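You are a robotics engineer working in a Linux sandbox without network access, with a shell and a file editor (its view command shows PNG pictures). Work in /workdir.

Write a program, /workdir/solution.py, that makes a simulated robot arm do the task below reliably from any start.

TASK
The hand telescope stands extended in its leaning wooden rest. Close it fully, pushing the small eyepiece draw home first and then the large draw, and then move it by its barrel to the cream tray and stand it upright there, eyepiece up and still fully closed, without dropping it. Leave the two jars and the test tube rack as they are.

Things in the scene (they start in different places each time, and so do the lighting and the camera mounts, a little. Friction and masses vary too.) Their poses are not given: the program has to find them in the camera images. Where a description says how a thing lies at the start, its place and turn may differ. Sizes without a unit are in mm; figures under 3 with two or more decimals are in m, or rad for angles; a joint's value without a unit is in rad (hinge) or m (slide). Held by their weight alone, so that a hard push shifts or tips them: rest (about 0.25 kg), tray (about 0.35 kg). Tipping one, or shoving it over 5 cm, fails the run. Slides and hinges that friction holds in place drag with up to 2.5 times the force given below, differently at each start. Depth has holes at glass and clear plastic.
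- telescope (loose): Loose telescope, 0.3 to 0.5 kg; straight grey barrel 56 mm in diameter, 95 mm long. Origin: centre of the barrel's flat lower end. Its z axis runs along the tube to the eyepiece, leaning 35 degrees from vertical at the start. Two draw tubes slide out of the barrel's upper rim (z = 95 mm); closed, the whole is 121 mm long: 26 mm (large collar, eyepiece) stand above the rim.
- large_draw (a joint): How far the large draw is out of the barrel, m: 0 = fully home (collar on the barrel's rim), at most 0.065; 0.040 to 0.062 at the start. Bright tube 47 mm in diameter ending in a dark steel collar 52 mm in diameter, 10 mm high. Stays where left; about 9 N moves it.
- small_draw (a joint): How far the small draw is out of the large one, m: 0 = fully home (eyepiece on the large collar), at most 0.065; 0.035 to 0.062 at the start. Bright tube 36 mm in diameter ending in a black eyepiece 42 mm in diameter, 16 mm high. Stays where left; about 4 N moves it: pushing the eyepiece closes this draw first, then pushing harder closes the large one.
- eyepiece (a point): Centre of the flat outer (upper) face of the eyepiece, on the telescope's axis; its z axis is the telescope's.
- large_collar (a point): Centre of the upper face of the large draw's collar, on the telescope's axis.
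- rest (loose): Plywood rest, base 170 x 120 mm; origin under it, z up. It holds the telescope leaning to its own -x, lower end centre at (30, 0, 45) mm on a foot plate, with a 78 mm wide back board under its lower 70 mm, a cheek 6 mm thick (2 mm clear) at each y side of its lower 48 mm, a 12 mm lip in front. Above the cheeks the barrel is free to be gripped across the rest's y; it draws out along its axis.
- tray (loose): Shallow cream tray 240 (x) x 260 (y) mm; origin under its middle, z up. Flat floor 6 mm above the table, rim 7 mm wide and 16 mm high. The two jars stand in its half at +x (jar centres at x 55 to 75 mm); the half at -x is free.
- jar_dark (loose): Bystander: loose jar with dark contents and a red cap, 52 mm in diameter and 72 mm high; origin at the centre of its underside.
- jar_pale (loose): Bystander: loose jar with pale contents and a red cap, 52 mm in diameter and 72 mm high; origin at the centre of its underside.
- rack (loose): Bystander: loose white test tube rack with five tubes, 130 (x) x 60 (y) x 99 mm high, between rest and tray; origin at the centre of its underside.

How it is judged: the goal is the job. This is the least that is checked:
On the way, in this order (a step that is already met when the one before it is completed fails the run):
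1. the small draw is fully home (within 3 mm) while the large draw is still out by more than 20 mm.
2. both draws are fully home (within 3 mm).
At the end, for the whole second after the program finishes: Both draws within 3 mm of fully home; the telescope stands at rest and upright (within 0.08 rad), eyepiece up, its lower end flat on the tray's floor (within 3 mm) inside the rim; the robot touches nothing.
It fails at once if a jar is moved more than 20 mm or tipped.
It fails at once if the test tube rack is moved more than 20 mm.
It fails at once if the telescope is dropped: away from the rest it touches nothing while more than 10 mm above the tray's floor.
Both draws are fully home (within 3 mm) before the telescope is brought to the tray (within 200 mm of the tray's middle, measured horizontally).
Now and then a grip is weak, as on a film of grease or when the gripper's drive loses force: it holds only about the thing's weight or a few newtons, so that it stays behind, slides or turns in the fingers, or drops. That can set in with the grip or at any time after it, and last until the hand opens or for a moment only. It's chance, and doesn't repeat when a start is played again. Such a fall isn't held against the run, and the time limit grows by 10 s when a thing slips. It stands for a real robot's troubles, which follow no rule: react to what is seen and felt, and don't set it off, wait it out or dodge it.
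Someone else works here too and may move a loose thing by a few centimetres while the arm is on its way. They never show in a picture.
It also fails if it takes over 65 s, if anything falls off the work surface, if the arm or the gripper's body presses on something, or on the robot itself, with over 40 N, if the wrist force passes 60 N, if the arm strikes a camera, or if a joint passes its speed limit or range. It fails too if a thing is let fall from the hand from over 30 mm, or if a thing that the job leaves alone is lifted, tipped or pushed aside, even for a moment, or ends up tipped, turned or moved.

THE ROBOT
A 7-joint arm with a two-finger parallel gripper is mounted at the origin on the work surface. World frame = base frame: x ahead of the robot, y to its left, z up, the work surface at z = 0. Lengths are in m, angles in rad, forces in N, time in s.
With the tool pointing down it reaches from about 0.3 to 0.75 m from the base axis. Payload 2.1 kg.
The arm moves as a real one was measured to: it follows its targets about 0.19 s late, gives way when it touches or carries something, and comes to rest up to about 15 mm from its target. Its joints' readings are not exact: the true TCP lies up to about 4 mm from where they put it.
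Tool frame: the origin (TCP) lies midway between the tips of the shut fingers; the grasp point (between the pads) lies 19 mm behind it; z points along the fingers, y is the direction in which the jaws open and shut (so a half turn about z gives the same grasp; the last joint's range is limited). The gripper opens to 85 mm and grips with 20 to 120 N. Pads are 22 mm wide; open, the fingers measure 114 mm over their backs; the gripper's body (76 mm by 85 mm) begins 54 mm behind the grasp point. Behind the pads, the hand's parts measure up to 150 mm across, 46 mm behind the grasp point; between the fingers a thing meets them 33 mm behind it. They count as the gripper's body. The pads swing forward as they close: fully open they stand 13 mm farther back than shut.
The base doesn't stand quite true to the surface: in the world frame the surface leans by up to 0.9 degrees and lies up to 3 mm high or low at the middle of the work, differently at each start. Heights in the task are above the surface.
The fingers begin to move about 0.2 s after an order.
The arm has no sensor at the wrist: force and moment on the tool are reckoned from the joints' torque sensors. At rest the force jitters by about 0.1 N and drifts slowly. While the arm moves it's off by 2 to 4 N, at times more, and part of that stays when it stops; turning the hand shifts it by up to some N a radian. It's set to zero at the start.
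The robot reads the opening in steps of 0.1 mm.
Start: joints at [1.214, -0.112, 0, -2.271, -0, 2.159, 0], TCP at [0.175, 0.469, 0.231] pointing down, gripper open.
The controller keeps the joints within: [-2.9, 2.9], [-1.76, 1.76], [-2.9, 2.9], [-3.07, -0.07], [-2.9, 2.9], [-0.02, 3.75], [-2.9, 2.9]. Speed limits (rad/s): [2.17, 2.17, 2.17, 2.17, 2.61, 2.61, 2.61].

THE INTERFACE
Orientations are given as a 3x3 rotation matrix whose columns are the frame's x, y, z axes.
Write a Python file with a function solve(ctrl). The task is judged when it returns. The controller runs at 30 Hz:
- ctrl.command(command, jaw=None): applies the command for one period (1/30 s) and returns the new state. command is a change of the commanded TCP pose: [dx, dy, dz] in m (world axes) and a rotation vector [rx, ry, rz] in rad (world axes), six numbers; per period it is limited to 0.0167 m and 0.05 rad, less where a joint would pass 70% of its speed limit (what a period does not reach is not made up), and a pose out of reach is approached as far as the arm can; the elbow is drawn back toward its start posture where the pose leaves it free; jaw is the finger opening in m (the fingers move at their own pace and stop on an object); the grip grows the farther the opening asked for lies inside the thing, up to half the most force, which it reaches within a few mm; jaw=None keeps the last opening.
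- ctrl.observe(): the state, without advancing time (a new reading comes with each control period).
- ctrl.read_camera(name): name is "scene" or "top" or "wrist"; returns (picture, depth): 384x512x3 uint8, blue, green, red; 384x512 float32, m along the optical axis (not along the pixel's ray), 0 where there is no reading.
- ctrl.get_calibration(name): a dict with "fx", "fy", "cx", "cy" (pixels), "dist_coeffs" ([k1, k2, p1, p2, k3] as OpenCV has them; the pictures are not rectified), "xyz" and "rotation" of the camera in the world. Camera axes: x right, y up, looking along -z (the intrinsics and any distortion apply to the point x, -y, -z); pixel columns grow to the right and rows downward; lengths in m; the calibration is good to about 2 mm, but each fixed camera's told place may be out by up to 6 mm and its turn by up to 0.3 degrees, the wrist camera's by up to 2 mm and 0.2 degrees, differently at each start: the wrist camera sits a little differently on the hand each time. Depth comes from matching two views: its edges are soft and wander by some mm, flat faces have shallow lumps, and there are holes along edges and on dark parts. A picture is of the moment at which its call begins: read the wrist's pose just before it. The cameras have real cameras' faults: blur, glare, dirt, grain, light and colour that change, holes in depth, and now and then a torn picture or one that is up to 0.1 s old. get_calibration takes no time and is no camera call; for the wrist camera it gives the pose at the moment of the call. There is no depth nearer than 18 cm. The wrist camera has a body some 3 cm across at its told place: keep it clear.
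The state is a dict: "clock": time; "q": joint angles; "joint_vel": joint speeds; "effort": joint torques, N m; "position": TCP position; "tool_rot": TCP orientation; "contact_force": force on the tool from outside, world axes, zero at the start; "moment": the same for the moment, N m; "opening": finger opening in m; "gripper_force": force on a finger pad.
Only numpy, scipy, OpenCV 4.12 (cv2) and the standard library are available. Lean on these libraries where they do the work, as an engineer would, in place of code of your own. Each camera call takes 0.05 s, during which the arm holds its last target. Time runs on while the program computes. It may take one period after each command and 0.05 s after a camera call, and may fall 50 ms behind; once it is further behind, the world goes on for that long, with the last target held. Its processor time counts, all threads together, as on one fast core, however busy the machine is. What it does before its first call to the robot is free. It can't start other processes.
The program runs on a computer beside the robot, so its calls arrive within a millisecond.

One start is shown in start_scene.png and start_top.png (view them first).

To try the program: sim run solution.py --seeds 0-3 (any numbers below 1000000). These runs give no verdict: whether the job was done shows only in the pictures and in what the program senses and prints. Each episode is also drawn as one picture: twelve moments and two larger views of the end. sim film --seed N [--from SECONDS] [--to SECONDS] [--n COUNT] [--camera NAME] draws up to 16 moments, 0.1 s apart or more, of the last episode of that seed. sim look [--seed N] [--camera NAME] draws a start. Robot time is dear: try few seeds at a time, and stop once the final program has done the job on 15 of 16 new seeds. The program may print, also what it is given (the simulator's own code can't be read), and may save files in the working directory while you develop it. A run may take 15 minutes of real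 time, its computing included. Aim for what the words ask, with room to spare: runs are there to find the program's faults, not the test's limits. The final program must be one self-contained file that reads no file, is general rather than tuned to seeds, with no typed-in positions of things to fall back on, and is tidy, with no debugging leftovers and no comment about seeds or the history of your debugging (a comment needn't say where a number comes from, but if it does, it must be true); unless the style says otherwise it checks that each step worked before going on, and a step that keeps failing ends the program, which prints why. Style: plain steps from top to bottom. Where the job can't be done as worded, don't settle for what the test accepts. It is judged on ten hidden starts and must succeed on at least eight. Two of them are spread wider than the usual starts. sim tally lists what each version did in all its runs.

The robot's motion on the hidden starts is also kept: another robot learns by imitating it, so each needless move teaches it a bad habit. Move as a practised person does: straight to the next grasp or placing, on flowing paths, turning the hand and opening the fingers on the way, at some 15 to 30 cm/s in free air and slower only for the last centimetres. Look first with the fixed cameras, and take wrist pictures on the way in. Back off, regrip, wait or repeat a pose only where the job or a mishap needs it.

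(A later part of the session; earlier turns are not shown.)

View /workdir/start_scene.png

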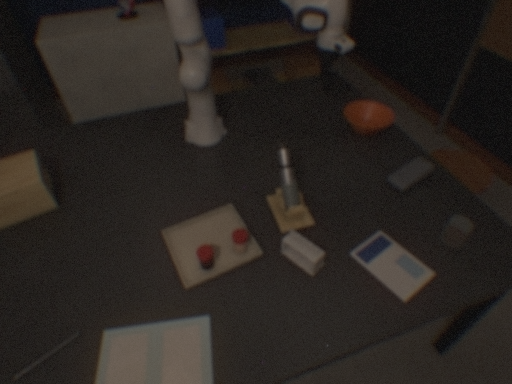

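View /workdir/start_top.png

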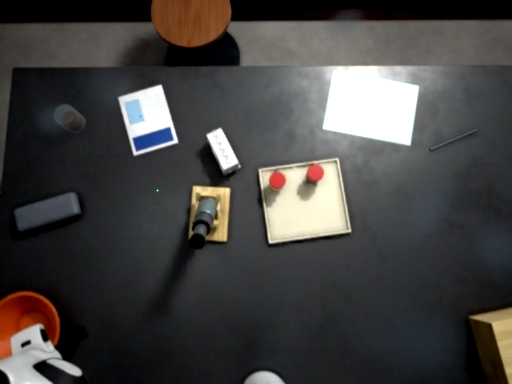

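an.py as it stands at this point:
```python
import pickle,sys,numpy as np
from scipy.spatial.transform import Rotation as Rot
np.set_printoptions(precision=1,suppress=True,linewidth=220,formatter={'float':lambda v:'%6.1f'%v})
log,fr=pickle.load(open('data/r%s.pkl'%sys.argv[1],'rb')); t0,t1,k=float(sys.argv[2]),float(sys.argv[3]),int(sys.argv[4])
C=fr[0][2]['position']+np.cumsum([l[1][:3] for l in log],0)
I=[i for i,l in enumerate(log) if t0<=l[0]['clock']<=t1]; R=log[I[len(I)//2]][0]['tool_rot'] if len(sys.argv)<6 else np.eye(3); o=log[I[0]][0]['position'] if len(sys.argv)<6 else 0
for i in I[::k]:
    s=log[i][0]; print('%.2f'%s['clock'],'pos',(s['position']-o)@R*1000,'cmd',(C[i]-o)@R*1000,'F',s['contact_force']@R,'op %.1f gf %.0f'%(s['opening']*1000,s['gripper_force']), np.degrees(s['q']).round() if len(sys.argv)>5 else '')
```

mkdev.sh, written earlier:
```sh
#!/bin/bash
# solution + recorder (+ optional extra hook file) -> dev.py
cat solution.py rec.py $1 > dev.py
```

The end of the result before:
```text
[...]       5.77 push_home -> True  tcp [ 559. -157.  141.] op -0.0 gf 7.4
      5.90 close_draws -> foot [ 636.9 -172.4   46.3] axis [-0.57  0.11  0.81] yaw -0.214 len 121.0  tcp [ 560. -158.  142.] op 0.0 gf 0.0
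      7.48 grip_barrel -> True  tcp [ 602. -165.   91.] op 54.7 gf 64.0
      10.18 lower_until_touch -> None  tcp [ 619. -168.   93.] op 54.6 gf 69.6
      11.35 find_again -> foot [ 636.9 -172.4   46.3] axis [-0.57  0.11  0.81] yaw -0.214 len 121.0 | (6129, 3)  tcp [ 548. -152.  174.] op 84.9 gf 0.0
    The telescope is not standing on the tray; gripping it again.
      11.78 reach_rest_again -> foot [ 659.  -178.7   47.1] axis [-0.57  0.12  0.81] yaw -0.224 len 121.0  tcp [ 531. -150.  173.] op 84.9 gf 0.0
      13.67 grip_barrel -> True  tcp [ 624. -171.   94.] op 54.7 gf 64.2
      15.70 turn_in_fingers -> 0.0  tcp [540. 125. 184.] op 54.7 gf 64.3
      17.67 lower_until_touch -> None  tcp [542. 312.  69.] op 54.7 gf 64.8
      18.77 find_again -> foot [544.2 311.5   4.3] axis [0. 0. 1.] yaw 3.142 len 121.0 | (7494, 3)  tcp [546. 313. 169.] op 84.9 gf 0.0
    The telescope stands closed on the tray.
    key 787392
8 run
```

```bash
cd /workdir && cat solution.py
```

```bash
cd /workdir && python3 an.py 787392 5.4 10.6 3 w; cat hook_slip.py plan.txt mkdev.sh
```

```text
"""Close the hand telescope in its rest, then stand it upright on the tray.

Everything is found by fitting shapes to depth pictures, as the colours change too much.
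The shut fingertips push the draws home; the hand then opens, slides down over the
eyepiece, grips the barrel and carries it over. solve(), at the end, lists the steps.
"""
from collections import deque, namedtuple

import cv2
import numpy as np
from scipy import ndimage
from scipy.optimize import least_squares
from scipy.spatial import cKDTree
from scipy.spatial.transform import Rotation

cv2.setNumThreads(0)

# The things (m, rad)
LEAN = np.radians(35)
FOOT_HEIGHT = 0.045         # of the telescope's lower end in the rest
CLOSED = 0.121              # length with both draws home
TRAY_FLOOR = 0.006

# The robot
PERIOD = 1 / 30
LAG = 0.21                  # s by which the arm follows its target
LINKS = ((0, 0.333, 0), (0, 0, -1), (0, 0.316, 1), (0.0825, 0, 1),
         (-0.0825, 0.384, -1), (0, 0, 1), (0.088, 0, 1))      # a, d, quarter turns of twist
TOOL_LENGTH = 0.281
JOINT_LOW = np.array([-2.9, -1.76, -2.9, -3.07, -2.9, -0.02, -2.9])
JOINT_HIGH = np.array([2.9, 1.76, 2.9, -0.07, 2.9, 3.75, 2.9])
STRAIGHTEST_ELBOW = -0.8
JOINT_SPEED = np.array([2.17, 2.17, 2.17, 2.17, 2.61, 2.61, 2.61])
JOINT_STIFFNESS = np.array([450, 420, 800, 300, 100, 300, 100])    # N m / rad, roughly
WRIST_CAMERA = np.array([-0.076, 0.024, -0.142])                   # in the tool frame
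TIP_EDGE = 0.009            # from the TCP to where the tilted fingertips touch the eyepiece
JAW_OPEN = 0.085
JAW_GRIP = 0.046            # wider than the eyepiece, so that a slip cannot pull out the small draw
CARRY_HEIGHT = 0.19         # of the TCP: the telescope hangs clear of rest and rack

# The cameras
FIXED_NOISE = 0.003
WRIST_NOISE = 0.001
CELL = 0.005                # of the height map
MAP_CORNER = np.array([0.1, -0.7])
MAP_SHAPE = (180, 280)

UP = np.array([0.0, 0.0, 1.0])
STILL = np.zeros(3)


class Failure(Exception):
    """A step did not work and cannot be made good."""


def norm(v):
    return float(np.linalg.norm(v))


def unit(v):
    return v / max(norm(v), 1e-9)


def limit(v, most):
    return unit(v) * min(norm(v), most)


def across(v, axis):
    """The part of v that is square to the axis."""
    return v - (v @ axis) * axis


def about_z(angle):
    c, s = np.cos(angle), np.sin(angle)
    return np.array([[c, -s, 0], [s, c, 0], [0, 0, 1]])


def turn_between(start, end):
    return Rotation.from_matrix(end @ start.T).as_rotvec()


def turned(frame, rotvec):
    return Rotation.from_rotvec(rotvec).as_matrix() @ frame


# ------------------------------------------------------------------ the arm

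def kinematics(q):
    """TCP position, tool frame and Jacobian at the joint angles q."""
    pos, rot, origins, axes = np.zeros(3), np.eye(3), [], []
    for (a, d, twist), angle in zip(LINKS, q):
        if twist:
            rot = rot @ [[1, 0, 0], [0, 0, -twist], [0, twist, 0]]
        pos = pos + rot @ [a, 0, d]
        rot = rot @ about_z(angle)
        origins.append(pos)
        axes.append(rot[:, 2])
    pos = pos + TOOL_LENGTH * rot[:, 2]
    return pos, rot, np.hstack([np.cross(axes, pos - origins), axes]).T


def joint_move(jacobian, move):
    return jacobian.T @ np.linalg.solve(jacobian @ jacobian.T + 1e-4 * np.eye(6), move)


def reachable(q, goal, tool):
    """Whether a straight move from the joint angles q stays well inside the joints' ranges."""
    for steps_left in range(12, -2, -1):
        pos, rot, jacobian = kinematics(q)
        gap = np.r_[goal - pos, turn_between(rot, tool)]
        q = q + joint_move(jacobian, gap / max(steps_left, 1))
        if np.any(q < JOINT_LOW + 0.1) or np.any(q > JOINT_HIGH - 0.1) or q[3] > STRAIGHTEST_ELBOW:
            return False
    return norm(gap) < 0.005


class Arm:
    """Moves a reference pose (pos, rot) smoothly and trims the target so that the soft arm follows it."""

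    def __init__(self, ctrl):
        self.ctrl = ctrl
        self.state = ctrl.observe()
        self.recent = deque([self.state], maxlen=4)
        self.trim = np.zeros(6)
        self.jaw = None
        self.ease_off()
        self.sent_pos, self.sent_rot = self.pos, self.rot

    tcp = property(lambda self: self.state["position"])
    tool = property(lambda self: self.state["tool_rot"])
    clock = property(lambda self: self.state["clock"])
    opening = property(lambda self: self.state["opening"])
    pad_force = property(lambda self: self.state["gripper_force"])

    def force(self):
        return np.mean([state["contact_force"] for state in self.recent], axis=0)

    def velocity(self):
        old = self.recent[0]
        return (self.tcp - old["position"]) / max(self.clock - old["clock"], PERIOD)

    def compliance(self):
        """How far the TCP gives way, in m/N."""
        jacobian = kinematics(self.state["q"])[2][:3]
        return (jacobian / JOINT_STIFFNESS) @ jacobian.T

    def ease_off(self):
        """Puts the reference where the arm is, which ends any pressing."""
        self.pos, self.rot = self.tcp, self.tool
        self.twist = np.zeros(6)
        self.trail = deque([(self.clock, self.pos, self.rot)])

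    def during(self, seconds):
        """Loop over this to repeat something for no longer than the given time."""
        end = self.ctrl.observe()["clock"] + seconds
        while self.clock < end:
            yield

    def step(self, velocity=STILL, spin=STILL, touching=False, preload=STILL):
        """One period at the given velocity. While touching something the trim is left alone."""
        state = self.ctrl.observe()
        dt = PERIOD + min(state["clock"] - self.clock, 0.06)
        while len(self.trail) > 1 and self.trail[1][0] < state["clock"] - LAG + PERIOD / 2:
            self.trail.popleft()
        if not touching:
            _, pos, rot = self.trail[0]
            self.trim += np.r_[2.4 * (pos - state["position"]), 1.5 * turn_between(state["tool_rot"], rot)] * dt
            self.trim = np.r_[limit(self.trim[:3], 0.08), limit(self.trim[3:], 0.3)]

        wanted = np.r_[velocity, spin]
        rates = joint_move(kinematics(state["q"])[2], wanted)
        wanted /= max(1.0, np.max(abs(rates) / JOINT_SPEED) / 0.5)
        self.twist[:3] += limit(wanted[:3] - self.twist[:3], 1.1 * dt)
        self.twist[3:] += limit(wanted[3:] - self.twist[3:], 3.0 * dt)
        self.pos = self.pos + self.twist[:3] * dt
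        self.rot = turned(self.rot, self.twist[3:] * dt)
        self.trail.append((state["clock"], self.pos, self.rot))

        shift = limit(self.pos + self.trim[:3] + preload - self.sent_pos, 0.0166)
        turn = limit(turn_between(self.sent_rot, turned(self.rot, self.trim[3:])), 0.049)
        self.sent_pos, self.sent_rot = self.sent_pos + shift, turned(self.sent_rot, turn)
        self.state = self.ctrl.command(np.r_[shift, turn], self.jaw)
        self.recent.append(self.state)

    def head_for(self, goal, tool, speed, beyond=0.0, touching=False, round_base=False):
        """One period toward a pose, braking to stop `beyond` past it. Returns the distance left."""
        way = goal - self.pos
        if round_base:
            (r0, a0), (r1, a1) = [(np.hypot(*p[:2]), np.arctan2(p[1], p[0])) for p in (self.pos, goal)]
            way = (way + about_z(a0) @ [r1 - r0, r0 * (a1 - a0), way[2]]) / 2
        turn = turn_between(self.rot, tool)
        left = norm(way) + beyond
        speed = min(speed, np.sqrt(0.8 * left), 6 * left)
        duration = max(norm(way) / max(speed, 1e-6), norm(turn) / 1.1, PERIOD)
        self.step(way / duration, limit(turn / max(0.6 * duration, 0.17), 1.2), touching)
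        return norm(goal - self.pos)

    def move(self, goal, tool, speed, flow=0.0, **how):
        """Moves to a pose, or with `flow` to that far short of it, without slowing to a stop."""
        for _ in self.during(8):
            if self.head_for(goal, tool, speed, beyond=flow / 2, **how) < max(flow, 0.002):
                return
        raise Failure("the arm did not get to where it was sent")


# ------------------------------------------------------------------ the telescope

class Scope(namedtuple("Scope", "foot axis side length slant", defaults=(None, CLOSED, 50))):
    """The telescope: centre of its lower end, its axis, the direction to grip it across, its length,
    and the degrees between hand and axis should it have to be picked up lying."""

    def at(self, s):
        return self.foot + s * self.axis

    def by_lean(self, upright, in_rest, lying):
        return np.interp(np.arccos(min(self.axis[2], 1)), [0, LEAN, np.pi / 2], [upright, in_rest, lying])

    @property
    def tool(self):
        """The hand comes from the eyepiece's end, but steeper than the tube, which keeps the wrist bent."""
        steeper = np.radians(self.by_lean(0, 15, self.slant))
        z = -np.cos(steeper) * self.axis - np.sin(steeper) * unit(across(UP, self.axis))
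        y = unit(across(self.side, z))
        return np.c_[np.cross(y, z), y, z]

    @property
    def grip(self):
        """Where the TCP goes: pads on the upper barrel, the eyepiece still clear of the palm."""
        return self.at(self.by_lean(0.081, 0.081, 0.076)) + self.by_lean(0.019, 0.019, 0.014) * self.tool[:, 2]

    def cylindrical(self, points):
        """The points' places along the axis and their distances from it."""
        s = (points - self.foot) @ self.axis
        return s, np.linalg.norm(points - self.foot - s[:, None] * self.axis, axis=1)


def solid_distance(*gaps):
    """Signed distance from a box or cylinder, given those from each pair of its faces."""
    gaps = np.array(gaps)
    return np.sqrt((np.maximum(gaps, 0) ** 2).sum(0)) + np.minimum(gaps.max(0), 0)


def telescope_distance(s, r, length=CLOSED):
    """Between barrel and eyepiece, anything within the collar's radius counts as on the telescope."""
    barrel = solid_distance(abs(s - 0.0475) - 0.0475, r - 0.028)
    draws = solid_distance(np.maximum(0.095 - s, s - length + 0.016), r - 0.026)
    eyepiece = solid_distance(abs(s - length + 0.008) - 0.008, r - 0.021)
    return np.min([barrel, np.maximum(draws, 0), eyepiece], axis=0)


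def rest_distances(points, pose, length):
    """Distances from the rest and from the telescope in it; pose is the x, y and yaw of the lower end."""
    x, y, z = ((points - [pose[0], pose[1], 0]) @ about_z(pose[2])).T
    y = abs(y)
    n = x * np.cos(LEAN) + (z - FOOT_HEIGHT) * np.sin(LEAN)
    s = -x * np.sin(LEAN) + (z - FOOT_HEIGHT) * np.cos(LEAN)
    base = solid_distance(abs(x + 0.03) - 0.085, y - 0.06, z - 0.012)
    prop = solid_distance(abs(x + 0.026) - 0.046, y - 0.03, z - 0.0615)
    board = solid_distance(abs(n + 0.032) - 0.004, y - 0.039, abs(s - 0.031) - 0.039)
    cheeks = solid_distance(abs(n + 0.009) - 0.019, abs(y - 0.033) - 0.003, abs(s - 0.024) - 0.024)
    return np.min([base, prop, board, cheeks], axis=0), telescope_distance(s, np.hypot(n, y), length)


# ------------------------------------------------------------------ seeing

class View(namedtuple("View", "points origin axes noise")):
    """Depth points in a frame that lies on the work surface, and that frame in the robot's world."""

    def to_world(self, points):
        return points @ self.axes.T + self.origin

    def to_surface(self, points):
        return (points - self.origin) @ self.axes

    def between(self, low, high):
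        return self.points[(self.points[:, 2] > low) & (self.points[:, 2] < high)]


RAYS = {}


def look(ctrl, name):
    cal = ctrl.get_calibration(name)
    depth = ctrl.read_camera(name)[1]
    if name not in RAYS:
        pixels = np.indices(depth.shape, np.float32)[::-1].reshape(2, -1).T
        matrix = np.array([[cal["fx"], 0, cal["cx"]], [0, cal["fy"], cal["cy"]], [0, 0, 1]])
        x, y = cv2.undistortPoints(pixels[:, None].copy(), matrix, np.asarray(cal["dist_coeffs"]))[:, 0].T
        RAYS[name] = np.c_[x, -y, -np.ones_like(x)]
    depth = depth.ravel()
    points = (RAYS[name] * depth[:, None]) @ np.float32(cal["rotation"]).T + np.float32(cal["xyz"])
    x, y, z = points.T
    points = points[(depth > 0) & (x > 0.15) & (x < 1.0) & (abs(y) < 0.7) & (z > -0.04)]

    low = thin(points[points[:, 2] < 0.04], 2000)
    terms, keep, plane = np.c_[low[:, :2], np.ones(len(low))], slice(None), np.zeros(3)
    for band in (0.012, 0.006, 0.004, 0.004) if len(low) else ():
        plane = np.linalg.lstsq(terms[keep], low[keep, 2], rcond=None)[0]
        keep = abs(terms @ plane - low[:, 2]) < band
    origin, axes = plane[2] * UP, turned(np.eye(3), [plane[1], -plane[0], 0])
    points = (points - np.float32(origin)) @ np.float32(axes)
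    if name == "wrist":
        return View(points, origin, axes, WRIST_NOISE)
    return View(points, np.zeros(3), np.eye(3), FIXED_NOISE)     # their heights are best taken from the surface


def look_fixed(ctrl):
    top, scene = look(ctrl, "top"), look(ctrl, "scene")
    return top._replace(points=np.vstack([top.points, scene.points]))


def thin(points, most):
    return points[np.linspace(0, len(points) - 1, min(most, len(points))).astype(int)].astype(float)


def map_cells(points):
    """Each point's cell of the height map, as a flat index."""
    cells = ((points[:, :2] - MAP_CORNER) / CELL).astype(int)
    return np.ravel_multi_index(cells.T, MAP_SHAPE, mode="clip")


def map_sums(points, values=None):
    return np.float32(np.bincount(map_cells(points), values, np.prod(MAP_SHAPE))).reshape(MAP_SHAPE)


def clusters(points, least):
    """The groups of points that hang together as seen from above, largest first."""
    dense = cv2.boxFilter(map_sums(points), -1, (3, 3), normalize=False) >= 8
    labels = ndimage.label(dense)[0].ravel()[map_cells(points)]
    sizes = np.bincount(labels)
    return [points[labels == i].astype(float) for i in np.argsort(-sizes) if i and sizes[i] >= least]


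def seated(view, pose, length):
    axes = view.axes @ about_z(pose[2])
    foot = view.to_world(np.array([pose[0], pose[1], FOOT_HEIGHT]))
    return Scope(foot, axes @ [-np.sin(LEAN), 0, np.cos(LEAN)], -axes[:, 1], length)


def rest_pose(view, scope):
    return np.r_[view.to_surface(scope.foot)[:2], np.arctan2(scope.side[0], -scope.side[1])]


def fit_rest(view, guess, measure=False, search=False):
    """Fits the rest with the telescope in it, near the guess; `measure` renews the length. None if it fails."""
    pose, length = rest_pose(view, guess), guess.length
    raised = view.between(0.006 + view.noise, 0.285)

    def points_near(margin, most):
        """Equal samples of the base, of what stands on it and of the tube above."""
        x, y, z = ((raised - [pose[0], pose[1], 0]) @ about_z(pose[2])).T
        near = (abs(x + 0.05) < 0.105 + margin) & (abs(y) < 0.06 + margin)
        return [thin(raised[near & (z > lo) & (z <= hi)], most) for lo, hi in ((0, 0.02), (0.02, 0.11), (0.11, 1))]

    def distance(trial, points):
        """A fourth number in the trial pose stands for the length."""
< truncated lines 357-555 >
...A push along the axis would slide the rest away. The target is set off sideways to make the force steeper.
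    heading = -scope.axis - 0.5 * unit(across(UP, scope.axis))
    preload, sliding = np.zeros(3), 0.0
    touched = stopped = order_seen = False
    for _ in arm.during(7):
        push = 2 * arm.pad_force
        s = (arm.tcp - line) @ scope.axis
        if push > 2 and not touched:
            touched = True
            line, s = arm.tcp - scope.length * scope.axis, scope.length       # touch is surer than sight
        if s > CLOSED + 0.012:
            sliding = push
        stopped = s < CLOSED + 0.012 and push > max(sliding, 10) + 4
        missed = not touched and s < scope.length - 0.02
        if stopped or missed or push > 32 or s < CLOSED - 0.025:
            break
        if s < CLOSED + 0.03 and not order_seen:
            order_seen = True        # the order can only be wrong if this drag is within both draws' ranges
            if 8 < push < 10.5 and large_draw_is_in(look(arm.ctrl, "wrist"), scope):
                arm.ease_off()
                arm.move(arm.tcp + 0.04 * scope.axis, scope.tool, 0.15)
                raise Failure("the large draw gave way before the small one, and cannot be drawn out again")
        soon = s - 0.012             # where the eyepiece will be when this command takes effect
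        expected = np.interp(soon - CLOSED, [0, 0.008, 0.045, 0.06], [push + 4, 11, 11, 6])
        force = max(push, expected) if soon < scope.length else 0
        preload += 0.4 * (force * across(arm.compliance() @ heading, scope.axis) - preload)
        speed = np.clip(3 * (s - CLOSED - 0.008), 0.03, 0.07)
        arm.step(4 * across(line - arm.pos, scope.axis) - speed * scope.axis, touching=True, preload=preload)
    arm.ease_off()
    arm.trim[:3] = across(arm.trim[:3], scope.axis) + 0.006 * scope.axis      # unloads the fingertips
    for _ in range(3):
        arm.step(touching=True)
    return stopped


def close_draws(arm, scope):
    """Closes both draws and returns the closed telescope, with the fingers opening above it."""
    for _ in range(3):
        scope = reach_eyepiece(arm, scope)
        if push_home(arm, scope):
            arm.jaw = JAW_OPEN
            for _ in range(4):
                arm.step(touching=True)
            for _ in range(3):
                closed = fit_rest(look(arm.ctrl, "wrist"), scope._replace(length=CLOSED))
                if closed and abs((arm.tcp - touch_point(closed, CLOSED)) @ closed.axis) < 0.008:
                    return closed
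        print("The push did not end at the stop; trying again.")
        s = (arm.tcp - scope.foot) @ scope.axis
        arm.move(arm.tcp + (scope.length + 0.02 - s) * scope.axis, scope.tool, 0.2, flow=0.02)
    raise Failure("the draws do not go fully home")


def grip_barrel(arm, scope):
    """Slides the open fingers over the barrel and shuts them. Returns whether they hold it firmly."""
    tool, goal = scope.tool, scope.grip
    way_in = scope.axis if scope.axis[2] > 0.7 else -tool[:, 2]
    arm.jaw = JAW_OPEN
    for _ in arm.during(4):
        if norm(arm.tcp - goal) < 0.007:
            break
        height = (arm.pos - goal) @ way_in
        # The fingertips pass the barrel's rim only when they are opening and lined up.
        lined_up = arm.opening > 0.04 and norm(across(arm.tcp - goal, way_in)) < 0.008
        speed = np.clip(5 * (height if lined_up else min(height - 0.045, 0.01)), 0 if height > 0 else -0.05, 0.11)
        arm.step(4 * across(goal - arm.pos, way_in) - speed * way_in * (arm.opening > 0.02),
                 5 * turn_between(arm.rot, tool), touching=arm.opening < 0.02)
        if arm.opening > 0.075 and arm.pad_force > 5:       # a finger has run into something
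            arm.ease_off()
            return False
    else:
        return False
    arm.jaw = JAW_GRIP
    for _ in arm.during(1.0):
        arm.head_for(goal, tool, 0.1, touching=arm.pad_force > 2)
        if arm.pad_force > 40 and abs(arm.opening - arm.recent[-2]["opening"]) < 0.0003:
            return holds_barrel(arm)
    return False


def holds_barrel(arm):
    return 0.0525 < arm.opening < 0.059 and arm.pad_force > 25


def holds_anything(arm):
    return arm.opening > JAW_GRIP + 0.002


def lower_until_touch(arm, down, expected, tool, doubt):
    """Moves along `down` until the load is borne: with the TCP at `expected`, or up to `doubt` sooner."""
    free = arm.force()
    for _ in arm.during(5):
        left, lead = (expected - arm.tcp) @ down, (arm.pos - arm.tcp) @ down
        rise, speed = -(arm.force() - free) @ down, arm.velocity() @ down
        if speed > 0.025:            # the force's zero wanders while the arm moves
            free += 0.2 * (arm.force() - free)
        stalled = speed < 0.012 and lead > 0.01 and rise > (2.5 if left < 0.005 else 7)
        if stalled or rise > 14 or not holds_anything(arm):
            arm.ease_off()
            return
        if lead > 0.06 or left < -0.025:
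            break
        speed = np.clip(3 * (left - lead - doubt), 0.04, 0.16)
        arm.step(limit(4 * across(expected - arm.pos, down), 0.15) + speed * down, 5 * turn_between(arm.rot, tool),
                 touching=left < 0.012 + doubt or rise > 4)
    arm.ease_off()
    raise Failure("the telescope did not touch down where it should")


def at_carry_height(point):
    return np.r_[point[:2], CARRY_HEIGHT]


def lift(arm, scope, toward):
    """Draws the telescope out of the rest, or lifts it. If the grip fails at once, it is put back."""
    way_out = scope.axis if scope.axis[2] > 0.7 else UP
    start, tool = arm.tcp, arm.rot
    out = start + 0.085 * way_out
    for goal in (out, at_carry_height(out + 0.02 * unit(toward - out))):
        for _ in arm.during(3):
            if not holds_barrel(arm):
                if holds_anything(arm):
                    lower_until_touch(arm, -way_out, start, tool, doubt=0.035)
                return False
            if arm.head_for(goal, tool, 0.18, beyond=0.04) < 0.025:
                break
    return True


def upright_tool(arm, foot, axis, spot, things):
    """The hand's turn, nearest its present one, that stands the telescope (foot, axis in the tool) on the spot."""
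    tool = Rotation.align_vectors(UP, arm.rot @ axis)[0].as_matrix() @ arm.rot
    for yaw in sorted(np.radians(np.arange(-150, 181, 30)), key=abs):
        option = about_z(yaw) @ tool
        tcp = spot - option @ foot
        over_far_side = -option[:, 2] @ unit(across(spot, UP)) > 0.55
        if (not over_far_side and hand_is_clear(things, tcp, option)
                and reachable(arm.state["q"], tcp + 0.06 * UP, option)):
            return option
    raise Failure("the hand cannot stand the telescope on the tray from this grip")


def way_round(start, end, things):
    """Points to pass between start and end, if needed, so that the load never hangs over the things."""
    share = np.linspace(0.25, 0.75, 15)[:, None]
    tree = cKDTree(things[:, :2])
    for inward in np.arange(0, 0.1, 0.02):
        via = (start + end) / 2 - inward * unit(across(start + end, UP))
        path = np.where(share < 0.5, start + 2 * share * (via - start), end + 2 * (1 - share) * (via - end))
        if tree.query(path[:, :2], distance_upper_bound=0.045)[0].min() > 0.045:
            break
    return [via] if inward else []


def turn_in_fingers(arm, view, pads, axis):
    """The angle about the jaws' line by which the wrist camera shows the barrel to have turned, if it has."""
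    points = (view.to_world(view.between(0.09, CARRY_HEIGHT)) - arm.tcp) @ arm.tool
    points = points[(np.linalg.norm(points - pads, axis=1) < 0.1) & (abs(points[:, 1]) < 0.03)]
    if len(points) < 60:
        return 0.0

    def misfit(angle):
        r = Scope(pads, turned(axis, [0, angle, 0])).cylindrical(points)[1]
        return np.median(abs(r - 0.028))

    angle = min(np.radians(np.arange(-50, 51, 2)), key=misfit)
    return angle if abs(angle) > np.radians(5) and misfit(angle) < 0.004 else 0.0


def carry(arm, scope, tray, things):
    """Carries the gripped telescope to the tray and sets it down, unless it is lost. Returns the tray as last seen."""
    foot, axis = (scope.foot - arm.tcp) @ arm.tool * [1, 0, 1], unit(scope.axis @ arm.tool * [1, 0, 1])
    spot = tray.centre + about_z(tray.yaw) @ [-0.05, 0.025 * np.sign(arm.tcp[1] - tray.centre[1]), 0]
    if not lift(arm, scope, spot):
        return tray
    tool = upright_tool(arm, foot, axis, spot, things)

    def fly(goal, within, beyond):
        """Flies until within that distance of the goal. Returns whether the telescope is still in the hand."""
        for _ in arm.during(8):
            near = arm.head_for(at_carry_height(goal), tool, 0.24, beyond) < within
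            if not holds_anything(arm) or (near and (beyond or norm(turn_between(arm.rot, tool)) < 0.3)):
                break
        return holds_anything(arm)

    via = way_round(at_carry_height(arm.pos), at_carry_height(spot), things)
    if not (all(fly(point, 0.06, 0.2) for point in via) and fly(spot - tool @ foot, 0.15, 0)):
        return tray

    # On the way in: how the telescope hangs and how high the surface lies, then where the tray is now.
    view = look(arm.ctrl, "wrist")
    floor = TRAY_FLOOR + np.clip(view.to_world(arm.tcp * [1, 1, 0])[2], -0.015, 0.015)
    pads = foot + 0.08 * axis
    angle = turn_in_fingers(arm, view, pads, axis)
    if angle:
        print(f"The telescope has turned {np.degrees(angle):.0f} degrees in the fingers.")
        axis = turned(axis, [0, angle, 0])
        foot = pads - 0.08 * axis
        tool = upright_tool(arm, foot, axis, spot, things)
    if not fly(spot - tool @ foot, 0.05, 0):
        return tray
    view = look(arm.ctrl, "scene")
    tray = find_tray(view, tray) or tray
    tcp = np.r_[free_spot(view, tray, spot)[:2], floor] - tool @ foot

    arm.move(tcp + 0.09 * UP, tool, 0.2, flow=0.04)
    lower_until_touch(arm, -UP, tcp, tool, doubt=0.0 if holds_barrel(arm) and not angle else 0.04)
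    return tray


def let_go(arm, rest):
    """Opens the fingers and draws them off the telescope."""
    arm.jaw = JAW_OPEN
    for _ in arm.during(1.0):
        arm.step(touching=True)
        if arm.opening > 0.062:
            break
    if norm(arm.tcp - rest.grip) < 0.08:
        arm.move(rest.grip + 0.09 * rest.axis, arm.rot, 0.2)
    else:
        rise = 0.145 + 0.05 * arm.rot[2, 2]        # a tilted hand has to rise farther
        arm.move(arm.pos + np.clip(CARRY_HEIGHT + 0.015 - arm.pos[2], 0, rise) * UP, arm.rot, 0.2)


def find_again(arm, rest, others):
    """Where the telescope is now (in the rest, standing or lying), and the points of all else around it."""
    for _ in range(10):
        view = look_fixed(arm.ctrl)
        points = view.between(0.02, 0.16)
        from_rest, from_telescope = rest_distances(points, rest_pose(view, rest), CLOSED)
        if np.sum((abs(from_telescope) < 0.008) & (points[:, 2] > 0.11)) > 80:
            return rest, others
        things = np.vstack([others, points[from_rest < 0.015]])
        scope = find_closed(view, things, arm.tcp, 0.45)
        if scope:
            return scope, things
    raise Failure("cannot find the telescope any more")


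def stands_on(tray, scope):
    return scope.axis[2] > 0.99 and abs(scope.foot[2] - TRAY_FLOOR) < 0.012 and on_tray(tray, scope.foot, 0.02)


def reach_rest_again(arm, rest):
    """Brings the open hand before the telescope that stayed in the rest, where it may now sit askew."""
    arm.move(rest.grip + 0.1 * rest.axis, rest.tool, 0.25)
    for _ in range(3):
        for _ in range(4):
            arm.step()
        view = look(arm.ctrl, "wrist")
        seen = fit_rest(view, rest)
        if seen:
            return seen
        points = view.to_world(view.between(0.1, 0.2))
        points = points[rest.cylindrical(points)[1] < 0.06]
        if len(points) > 200:
            middle = points.mean(0) - 0.05 * rest.axis
            share, middle, axis = fit_closed(thin(points, 400), middle, rest.axis, view.noise)
            if share > 0.6:
                return Scope(middle - CLOSED / 2 * axis, axis, rest.side)
    raise Failure("the wrist camera does not find the telescope in the rest")


def reach_fallen(arm, scope, things):
    """Takes a close look at the telescope that fell, and brings the open hand before it."""
    down = Rotation.align_vectors(-UP, arm.rot[:, 2])[0].as_matrix() @ arm.rot
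    for _ in range(14):
        middle = scope.at(CLOSED / 2)
        arm.move(at_carry_height(middle) + 0.06 * down[:, 0] + 0.02 * UP, down, 0.28, flow=0.02)
        for _ in range(8):
            arm.step()
        seen = find_closed(look(arm.ctrl, "wrist"), things, middle, 0.2)
        still = seen and norm(seen.foot - scope.foot) < 0.005
        scope = seen or scope
        if still:
            break
    else:
        raise Failure("the telescope does not show clearly, or does not lie still")

    angles = np.radians(np.arange(0, 360, 20 if scope.axis[2] > 0.98 else 180))
    for slant in (50, 65, 80):
        options = [scope._replace(side=turned(scope.side, angle * scope.axis), slant=slant) for angle in angles]
        for option in sorted(options, key=lambda option: norm(turn_between(arm.rot, option.tool))):
            grip, tool = option.grip, option.tool
            before = grip - 0.08 * tool[:, 2]
            camera_when_upright = (grip + tool @ WRIST_CAMERA - option.foot) @ option.axis
            if (camera_when_upright > 0.04 and hand_is_clear(things, grip, tool)
                    and all(reachable(arm.state["q"], goal, tool) for goal in (before, grip))):
                arm.move(before, tool, 0.25, flow=0.02)
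                return option
    raise Failure("the hand cannot get at the telescope where it is now")


def solve(ctrl):
    arm = Arm(ctrl)
    try:
        # 1. Find the telescope, the tray and the bystanders.
        scope, tray, others = survey(arm)

        # 2. Push the eyepiece: the small draw goes home, then the large one.
        rest = scope = close_draws(arm, scope)

        things = others
        for _ in range(4):
            # 3. Grip the barrel, carry the telescope to the tray and set it down.
            if grip_barrel(arm, scope):
                tray = carry(arm, scope, tray, things)

            # 4. Let go and see that it stands there.
            let_go(arm, rest)
            scope, things = find_again(arm, rest, others)
            if stands_on(tray, scope):
                print("The telescope stands closed on the tray.")
                return

            # 5. If it slipped on the way, go to where it is now and start again from step 3.
            print("The telescope is not standing on the tray; gripping it again.")
            scope = reach_rest_again(arm, rest) if scope is rest else reach_fallen(arm, scope, things)
        raise Failure("the telescope keeps slipping")
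    except Failure as reason:
        print("Stopped:", reason)
```

```text
5.40 pos [ 553.8 -155.5  146.0] cmd [ 548.9 -157.9  112.5] F [   1.1   -2.4   17.3] op -0.0 gf 6 [   0.0    4.0  -15.0 -142.0   13.0  168.0  -14.0]
5.50 pos [ 555.7 -156.1  143.2] cmd [ 550.3 -158.2  109.8] F [   1.4   -4.0   16.7] op -0.0 gf 6 [  -1.0    5.0  -14.0 -142.0   13.0  169.0  -15.0]
5.60 pos [ 557.4 -156.4  141.0] cmd [ 552.0 -158.5  107.3] F [   1.2   -3.9   16.4] op -0.0 gf 6 [  -2.0    5.0  -13.0 -142.0   14.0  170.0  -15.0]
5.70 pos [ 558.7 -156.8  140.3] cmd [ 555.0 -158.6  122.2] F [  -2.7   -1.6   20.9] op -0.0 gf 9 [  -2.0    5.0  -12.0 -142.0   14.0  170.0  -15.0]
5.80 pos [ 559.8 -157.4  141.2] cmd [ 558.0 -158.5  147.5] F [   0.9   -1.7   10.2] op -0.0 gf 3 [  -3.0    5.0  -11.0 -142.0   15.0  170.0  -16.0]
5.90 pos [ 560.0 -158.0  141.9] cmd [ 558.0 -158.5  147.5] F [   2.5   -3.5    4.7] op 0.0 gf 0 [  -3.0    5.0  -11.0 -142.0   14.0  170.0  -16.0]
6.05 pos [ 559.9 -158.3  141.9] cmd [ 560.1 -158.9  149.0] F [   2.7   -3.8    4.5] op 10.8 gf 0 [  -4.0    5.0  -11.0 -142.0   14.0  170.0  -16.0]
6.15 pos [ 559.3 -157.6  141.4] cmd [ 561.4 -159.0  148.4] F [   4.7   -4.5    3.7] op 25.8 gf 0 [  -4.0    5.0  -11.0 -141.0   13.0  170.0  -14.0]
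6.25 pos [ 559.6 -157.1  141.9] cmd [ 565.0 -159.6  144.7] F [   4.0   -3.0    2.5] op 40.7 gf 0 [  -4.0    5.0  -11.0 -141.0   11.0  169.0  -13.0]
6.35 pos [ 560.5 -157.0  143.0] cmd [ 571.5 -160.9  136.5] F [   3.2   -3.8    1.5] op 55.7 gf 0 [  -4.0    5.0  -11.0 -140.0   11.0  168.0  -13.0]
6.45 pos [ 562.6 -157.2  142.9] cmd [ 578.7 -162.4  126.7] F [   2.5   -2.6    2.0] op 70.0 gf 0 [  -5.0    6.0  -10.0 -140.0   11.0  167.0  -12.0]
6.55 pos [ 566.5 -158.2  138.7] cmd [ 586.4 -164.0  115.5] F [   3.1   -2.5    1.5] op 83.3 gf 0 [  -5.0    7.0  -10.0 -139.0   11.0  167.0  -12.0]
6.65 pos [ 571.4 -159.5  130.0] cmd [ 593.6 -165.4  105.2] F [   1.8   -3.3    3.6] op 84.9 gf 0 [  -6.0    9.0   -9.0 -137.0   11.0  167.0  -12.0]
6.75 pos [ 577.2 -160.9  118.5] cmd [ 598.8 -166.3   98.1] F [   4.5   -1.7    3.5] op 84.9 gf 0 [  -6.0   11.0   -8.0 -136.0   11.0  167.0  -12.0]
6.85 pos [ 583.0 -162.2  107.0] cmd [ 602.8 -167.0   93.7] F [   2.7   -3.9    3.9] op 84.9 gf 0 [  -7.0   13.0   -8.0 -134.0   11.0  167.0  -12.0]
6.95 pos [ 588.4 -163.5   97.7] cmd [ 605.5 -167.4   91.7] F [   3.8   -3.9    1.5] op 84.9 gf 0 [  -8.0   15.0   -7.0 -133.0   11.0  167.0  -12.0]
7.05 pos [ 592.9 -164.5   91.8] cmd [ 607.1 -167.5   91.6] F [   2.8   -3.9    2.5] op 84.9 gf 0 [  -8.0   17.0   -6.0 -132.0   11.0  167.0  -12.0]
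7.15 pos [ 596.5 -165.2   89.1] cmd [ 607.7 -167.4   92.5] F [   2.1   -3.8    3.7] op 84.9 gf 0 [  -9.0   18.0   -6.0 -131.0   11.0  167.0  -12.0]
7.25 pos [ 598.9 -165.6   88.9] cmd [ 607.6 -167.1   93.8] F [   1.8   -2.9    3.8] op 81.6 gf 0 [  -9.0   18.0   -5.0 -130.0   11.0  167.0  -12.0]
7.35 pos [ 600.2 -165.7   89.8] cmd [ 607.0 -166.8   95.1] F [   0.7   -1.7    2.6] op 68.1 gf 0 [  -9.0   18.0   -5.0 -130.0   11.0  167.0  -12.0]
7.45 pos [ 601.5 -165.4   90.8] cmd [ 606.5 -166.6   95.8] F [   3.1   -3.8   -0.1] op 54.7 gf 65 [ -10.0   18.0   -5.0 -130.0   11.0  168.0  -12.0]
7.55 pos [ 601.8 -165.2   90.9] cmd [ 603.7 -166.1   99.3] F [   0.8   -0.8    0.8] op 54.7 gf 65 [ -10.0   18.0   -5.0 -130.0   11.0  168.0  -12.0]
7.65 pos [ 601.8 -165.3   91.0] cmd [ 594.6 -164.3  112.2] F [   2.1   -1.2   -0.6] op 54.7 gf 64 [ -10.0   18.0   -4.0 -130.0   11.0  168.0  -12.0]
7.75 pos [ 601.4 -165.2   92.2] cmd [ 583.4 -162.0  128.2] F [   4.2   -1.0   -1.2] op 55.4 gf 21 [ -10.0   18.0   -4.0 -130.0   11.0  168.0  -12.0]
7.85 pos [ 598.5 -164.5   98.6] cmd [ 577.7 -160.9  137.2] F [   4.4   -3.4   -3.4] op 54.6 gf 68 [ -10.0   16.0   -4.0 -131.0   11.0  168.0  -12.0]
7.95 pos [ 592.8 -163.0  109.2] cmd [ 578.1 -161.0  137.1] F [   4.3   -2.2   -3.6] op 54.6 gf 68 [ -10.0   14.0   -4.0 -133.0   10.0  167.0  -11.0]
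8.05 pos [ 587.2 -161.2  119.6] cmd [ 580.9 -161.6  133.4] F [   3.1   -3.2   -0.4] op 54.6 gf 68 [ -11.0   12.0   -4.0 -134.0   10.0  167.0  -11.0]
8.15 pos [ 583.9 -160.5  125.0] cmd [ 583.2 -162.0  130.3] F [   4.8   -3.2   -0.1] op 54.6 gf 68 [ -11.0   11.0   -4.0 -135.0   10.0  167.0  -11.0]
8.25 pos [ 582.5 -160.5  124.5] cmd [ 585.6 -162.5  127.0] F [   5.4   -3.1   -0.9] op 54.6 gf 68 [ -11.0   11.0   -4.0 -135.0   10.0  167.0  -11.0]
8.35 pos [ 581.5 -160.2  122.2] cmd [ 587.9 -163.0  123.8] F [   4.2   -2.6   -1.1] op 54.6 gf 68 [ -11.0   11.0   -4.0 -135.0   10.0  167.0  -11.0]
8.45 pos [ 580.7 -159.7  119.3] cmd [ 590.2 -163.4  120.6] F [   4.3   -2.6    0.9] op 54.6 gf 68 [ -11.0   11.0   -4.0 -135.0   10.0  167.0  -11.0]
8.55 pos [ 580.5 -159.2  116.7] cmd [ 592.5 -163.9  117.3] F [   4.6   -3.1    0.4] op 54.6 gf 68 [ -11.0   12.0   -3.0 -135.0   10.0  167.0  -11.0]
8.65 pos [ 581.3 -159.1  113.9] cmd [ 594.8 -164.4  114.1] F [   2.8   -3.9    0.1] op 54.6 gf 68 [ -12.0   12.0   -3.0 -135.0   10.0  167.0  -11.0]
8.75 pos [ 582.8 -159.3  110.9] cmd [ 597.1 -164.8  110.9] F [   3.0   -4.1    0.3] op 54.6 gf 68 [ -12.0   13.0   -3.0 -134.0   10.0  167.0  -11.0]
8.85 pos [ 584.8 -159.7  107.8] cmd [ 599.4 -165.3  107.6] F [   1.6   -5.0    0.5] op 54.6 gf 68 [ -12.0   13.0   -3.0 -134.0   10.0  167.0  -11.0]
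8.95 pos [ 587.1 -160.2  104.5] cmd [ 601.7 -165.8  104.4] F [   3.7   -4.3   -0.7] op 54.6 gf 68 [ -12.0   14.0   -2.0 -134.0   10.0  167.0  -11.0]
9.05 pos [ 589.4 -160.7  101.2] cmd [ 603.9 -166.2  101.1] F [   2.3   -4.6    0.3] op 54.6 gf 68 [ -12.0   15.0   -2.0 -133.0   10.0  167.0  -11.0]
9.15 pos [ 591.7 -161.2   97.9] cmd [ 606.2 -166.7   97.9] F [   2.8   -3.3    1.2] op 54.6 gf 68 [ -13.0   16.0   -2.0 -133.0   10.0  168.0  -11.0]
9.25 pos [ 594.1 -161.7   94.7] cmd [ 608.5 -167.1   94.6] F [   3.7   -3.7    0.3] op 54.6 gf 68 [ -13.0   16.0   -2.0 -132.0   10.0  168.0  -11.0]
9.35 pos [ 596.9 -162.4   93.0] cmd [ 610.8 -167.6   91.4] F [   2.3   -2.9    4.7] op 54.6 gf 69 [ -13.0   17.0   -2.0 -132.0   10.0  168.0  -11.0]
9.45 pos [ 599.1 -162.9   93.0] cmd [ 613.1 -168.1   88.1] F [   1.4   -3.9    5.9] op 54.6 gf 69 [ -13.0   17.0   -1.0 -131.0   10.0  168.0  -11.0]
9.55 pos [ 601.2 -163.5   93.0] cmd [ 615.4 -168.5   84.9] F [   0.4   -2.8    6.1] op 54.6 gf 69 [ -13.0   17.0   -1.0 -131.0   10.0  168.0  -11.0]
9.65 pos [ 603.6 -164.1   93.0] cmd [ 617.7 -169.0   81.6] F [   1.3   -3.3    9.1] op 54.6 gf 69 [ -14.0   18.0   -1.0 -130.0   10.0  168.0  -11.0]
9.75 pos [ 606.3 -164.8   93.0] cmd [ 620.0 -169.4   78.4] F [   0.7   -2.3    9.5] op 54.6 gf 69 [ -14.0   18.0   -1.0 -130.0    9.0  168.0  -11.0]
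9.85 pos [ 609.2 -165.5   93.0] cmd [ 622.2 -169.9   75.1] F [   0.0   -2.3   10.9] op 54.6 gf 69 [ -14.0   18.0   -1.0 -130.0    9.0  168.0  -10.0]
9.95 pos [ 612.2 -166.3   93.0] cmd [ 624.5 -170.4   71.9] F [   0.4   -3.5   13.7] op 54.6 gf 69 [ -14.0   19.0   -1.0 -129.0    9.0  168.0  -10.0]
10.05 pos [ 615.2 -167.0   93.0] cmd [ 626.8 -170.8   68.6] F [   0.9   -3.2   15.3] op 54.6 gf 69 [ -14.0   19.0   -1.0 -129.0    9.0  168.0  -10.0]
10.15 pos [ 618.2 -167.7   93.0] cmd [ 629.1 -171.3   65.4] F [   0.1   -3.3   18.0] op 54.6 gf 70 [ -14.0   19.0   -1.0 -128.0    9.0  169.0  -10.0]
10.25 pos [ 621.3 -168.5   93.1] cmd [ 625.5 -169.6   96.9] F [  -1.4   -3.2   19.0] op 54.6 gf 70 [ -14.0   20.0   -0.0 -128.0    9.0  169.0  -10.0]
10.35 pos [ 623.2 -168.8   93.8] cmd [ 625.5 -169.6   96.9] F [   1.5   -4.1    5.0] op 54.6 gf 69 [ -15.0   20.0   -0.0 -127.0    9.0  169.0  -10.0]
10.45 pos [ 623.0 -168.8   93.6] cmd [ 625.5 -169.6   96.9] F [   4.2   -4.5    2.4] op 62.8 gf 0 [ -15.0   20.0    0.0 -127.0    9.0  169.0  -10.0]
10.55 pos [ 623.1 -168.6   93.6] cmd [ 619.4 -168.4  101.9] F [   4.6   -5.0    2.5] op 76.7 gf 0 [ -15.0   20.0    0.0 -127.0    9.0  169.0  -10.0]

import os
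_cmd=Rec.command
def _slip(s,cmd,jaw=None):
    st=s.c.observe()
    if not hasattr(s,'plan'):
        key='%06d'%(int(abs(s.frames[0][1]['xyz']@[1e7,3e7,7e7]))%1000000)
        s.plan=eval(open('/workdir/plan.txt').read()).get(key,(9,0,0)); s.t0=None; print('PLAN',s.plan)
    if s.t0 is None and st['gripper_force']>40 and st['opening']>.05: s.t0=st['clock']
    if s.t0 is not None and s.plan[0]<=st['clock']-s.t0<s.plan[0]+s.plan[1] and jaw==JAW_GRIP: jaw=s.plan[2]
    return _cmd(s,cmd,jaw)
Rec.command=_slip
{'538392':(.5,.4,.0560),'611576':(.65,.3,.058),'801489':(.5,.3,.0561),'852740':(2.4,.3,.058)}
#!/bin/bash
# solution + recorder (+ optional extra hook file) -> dev.py
cat solution.py rec.py $1 > dev.py
```

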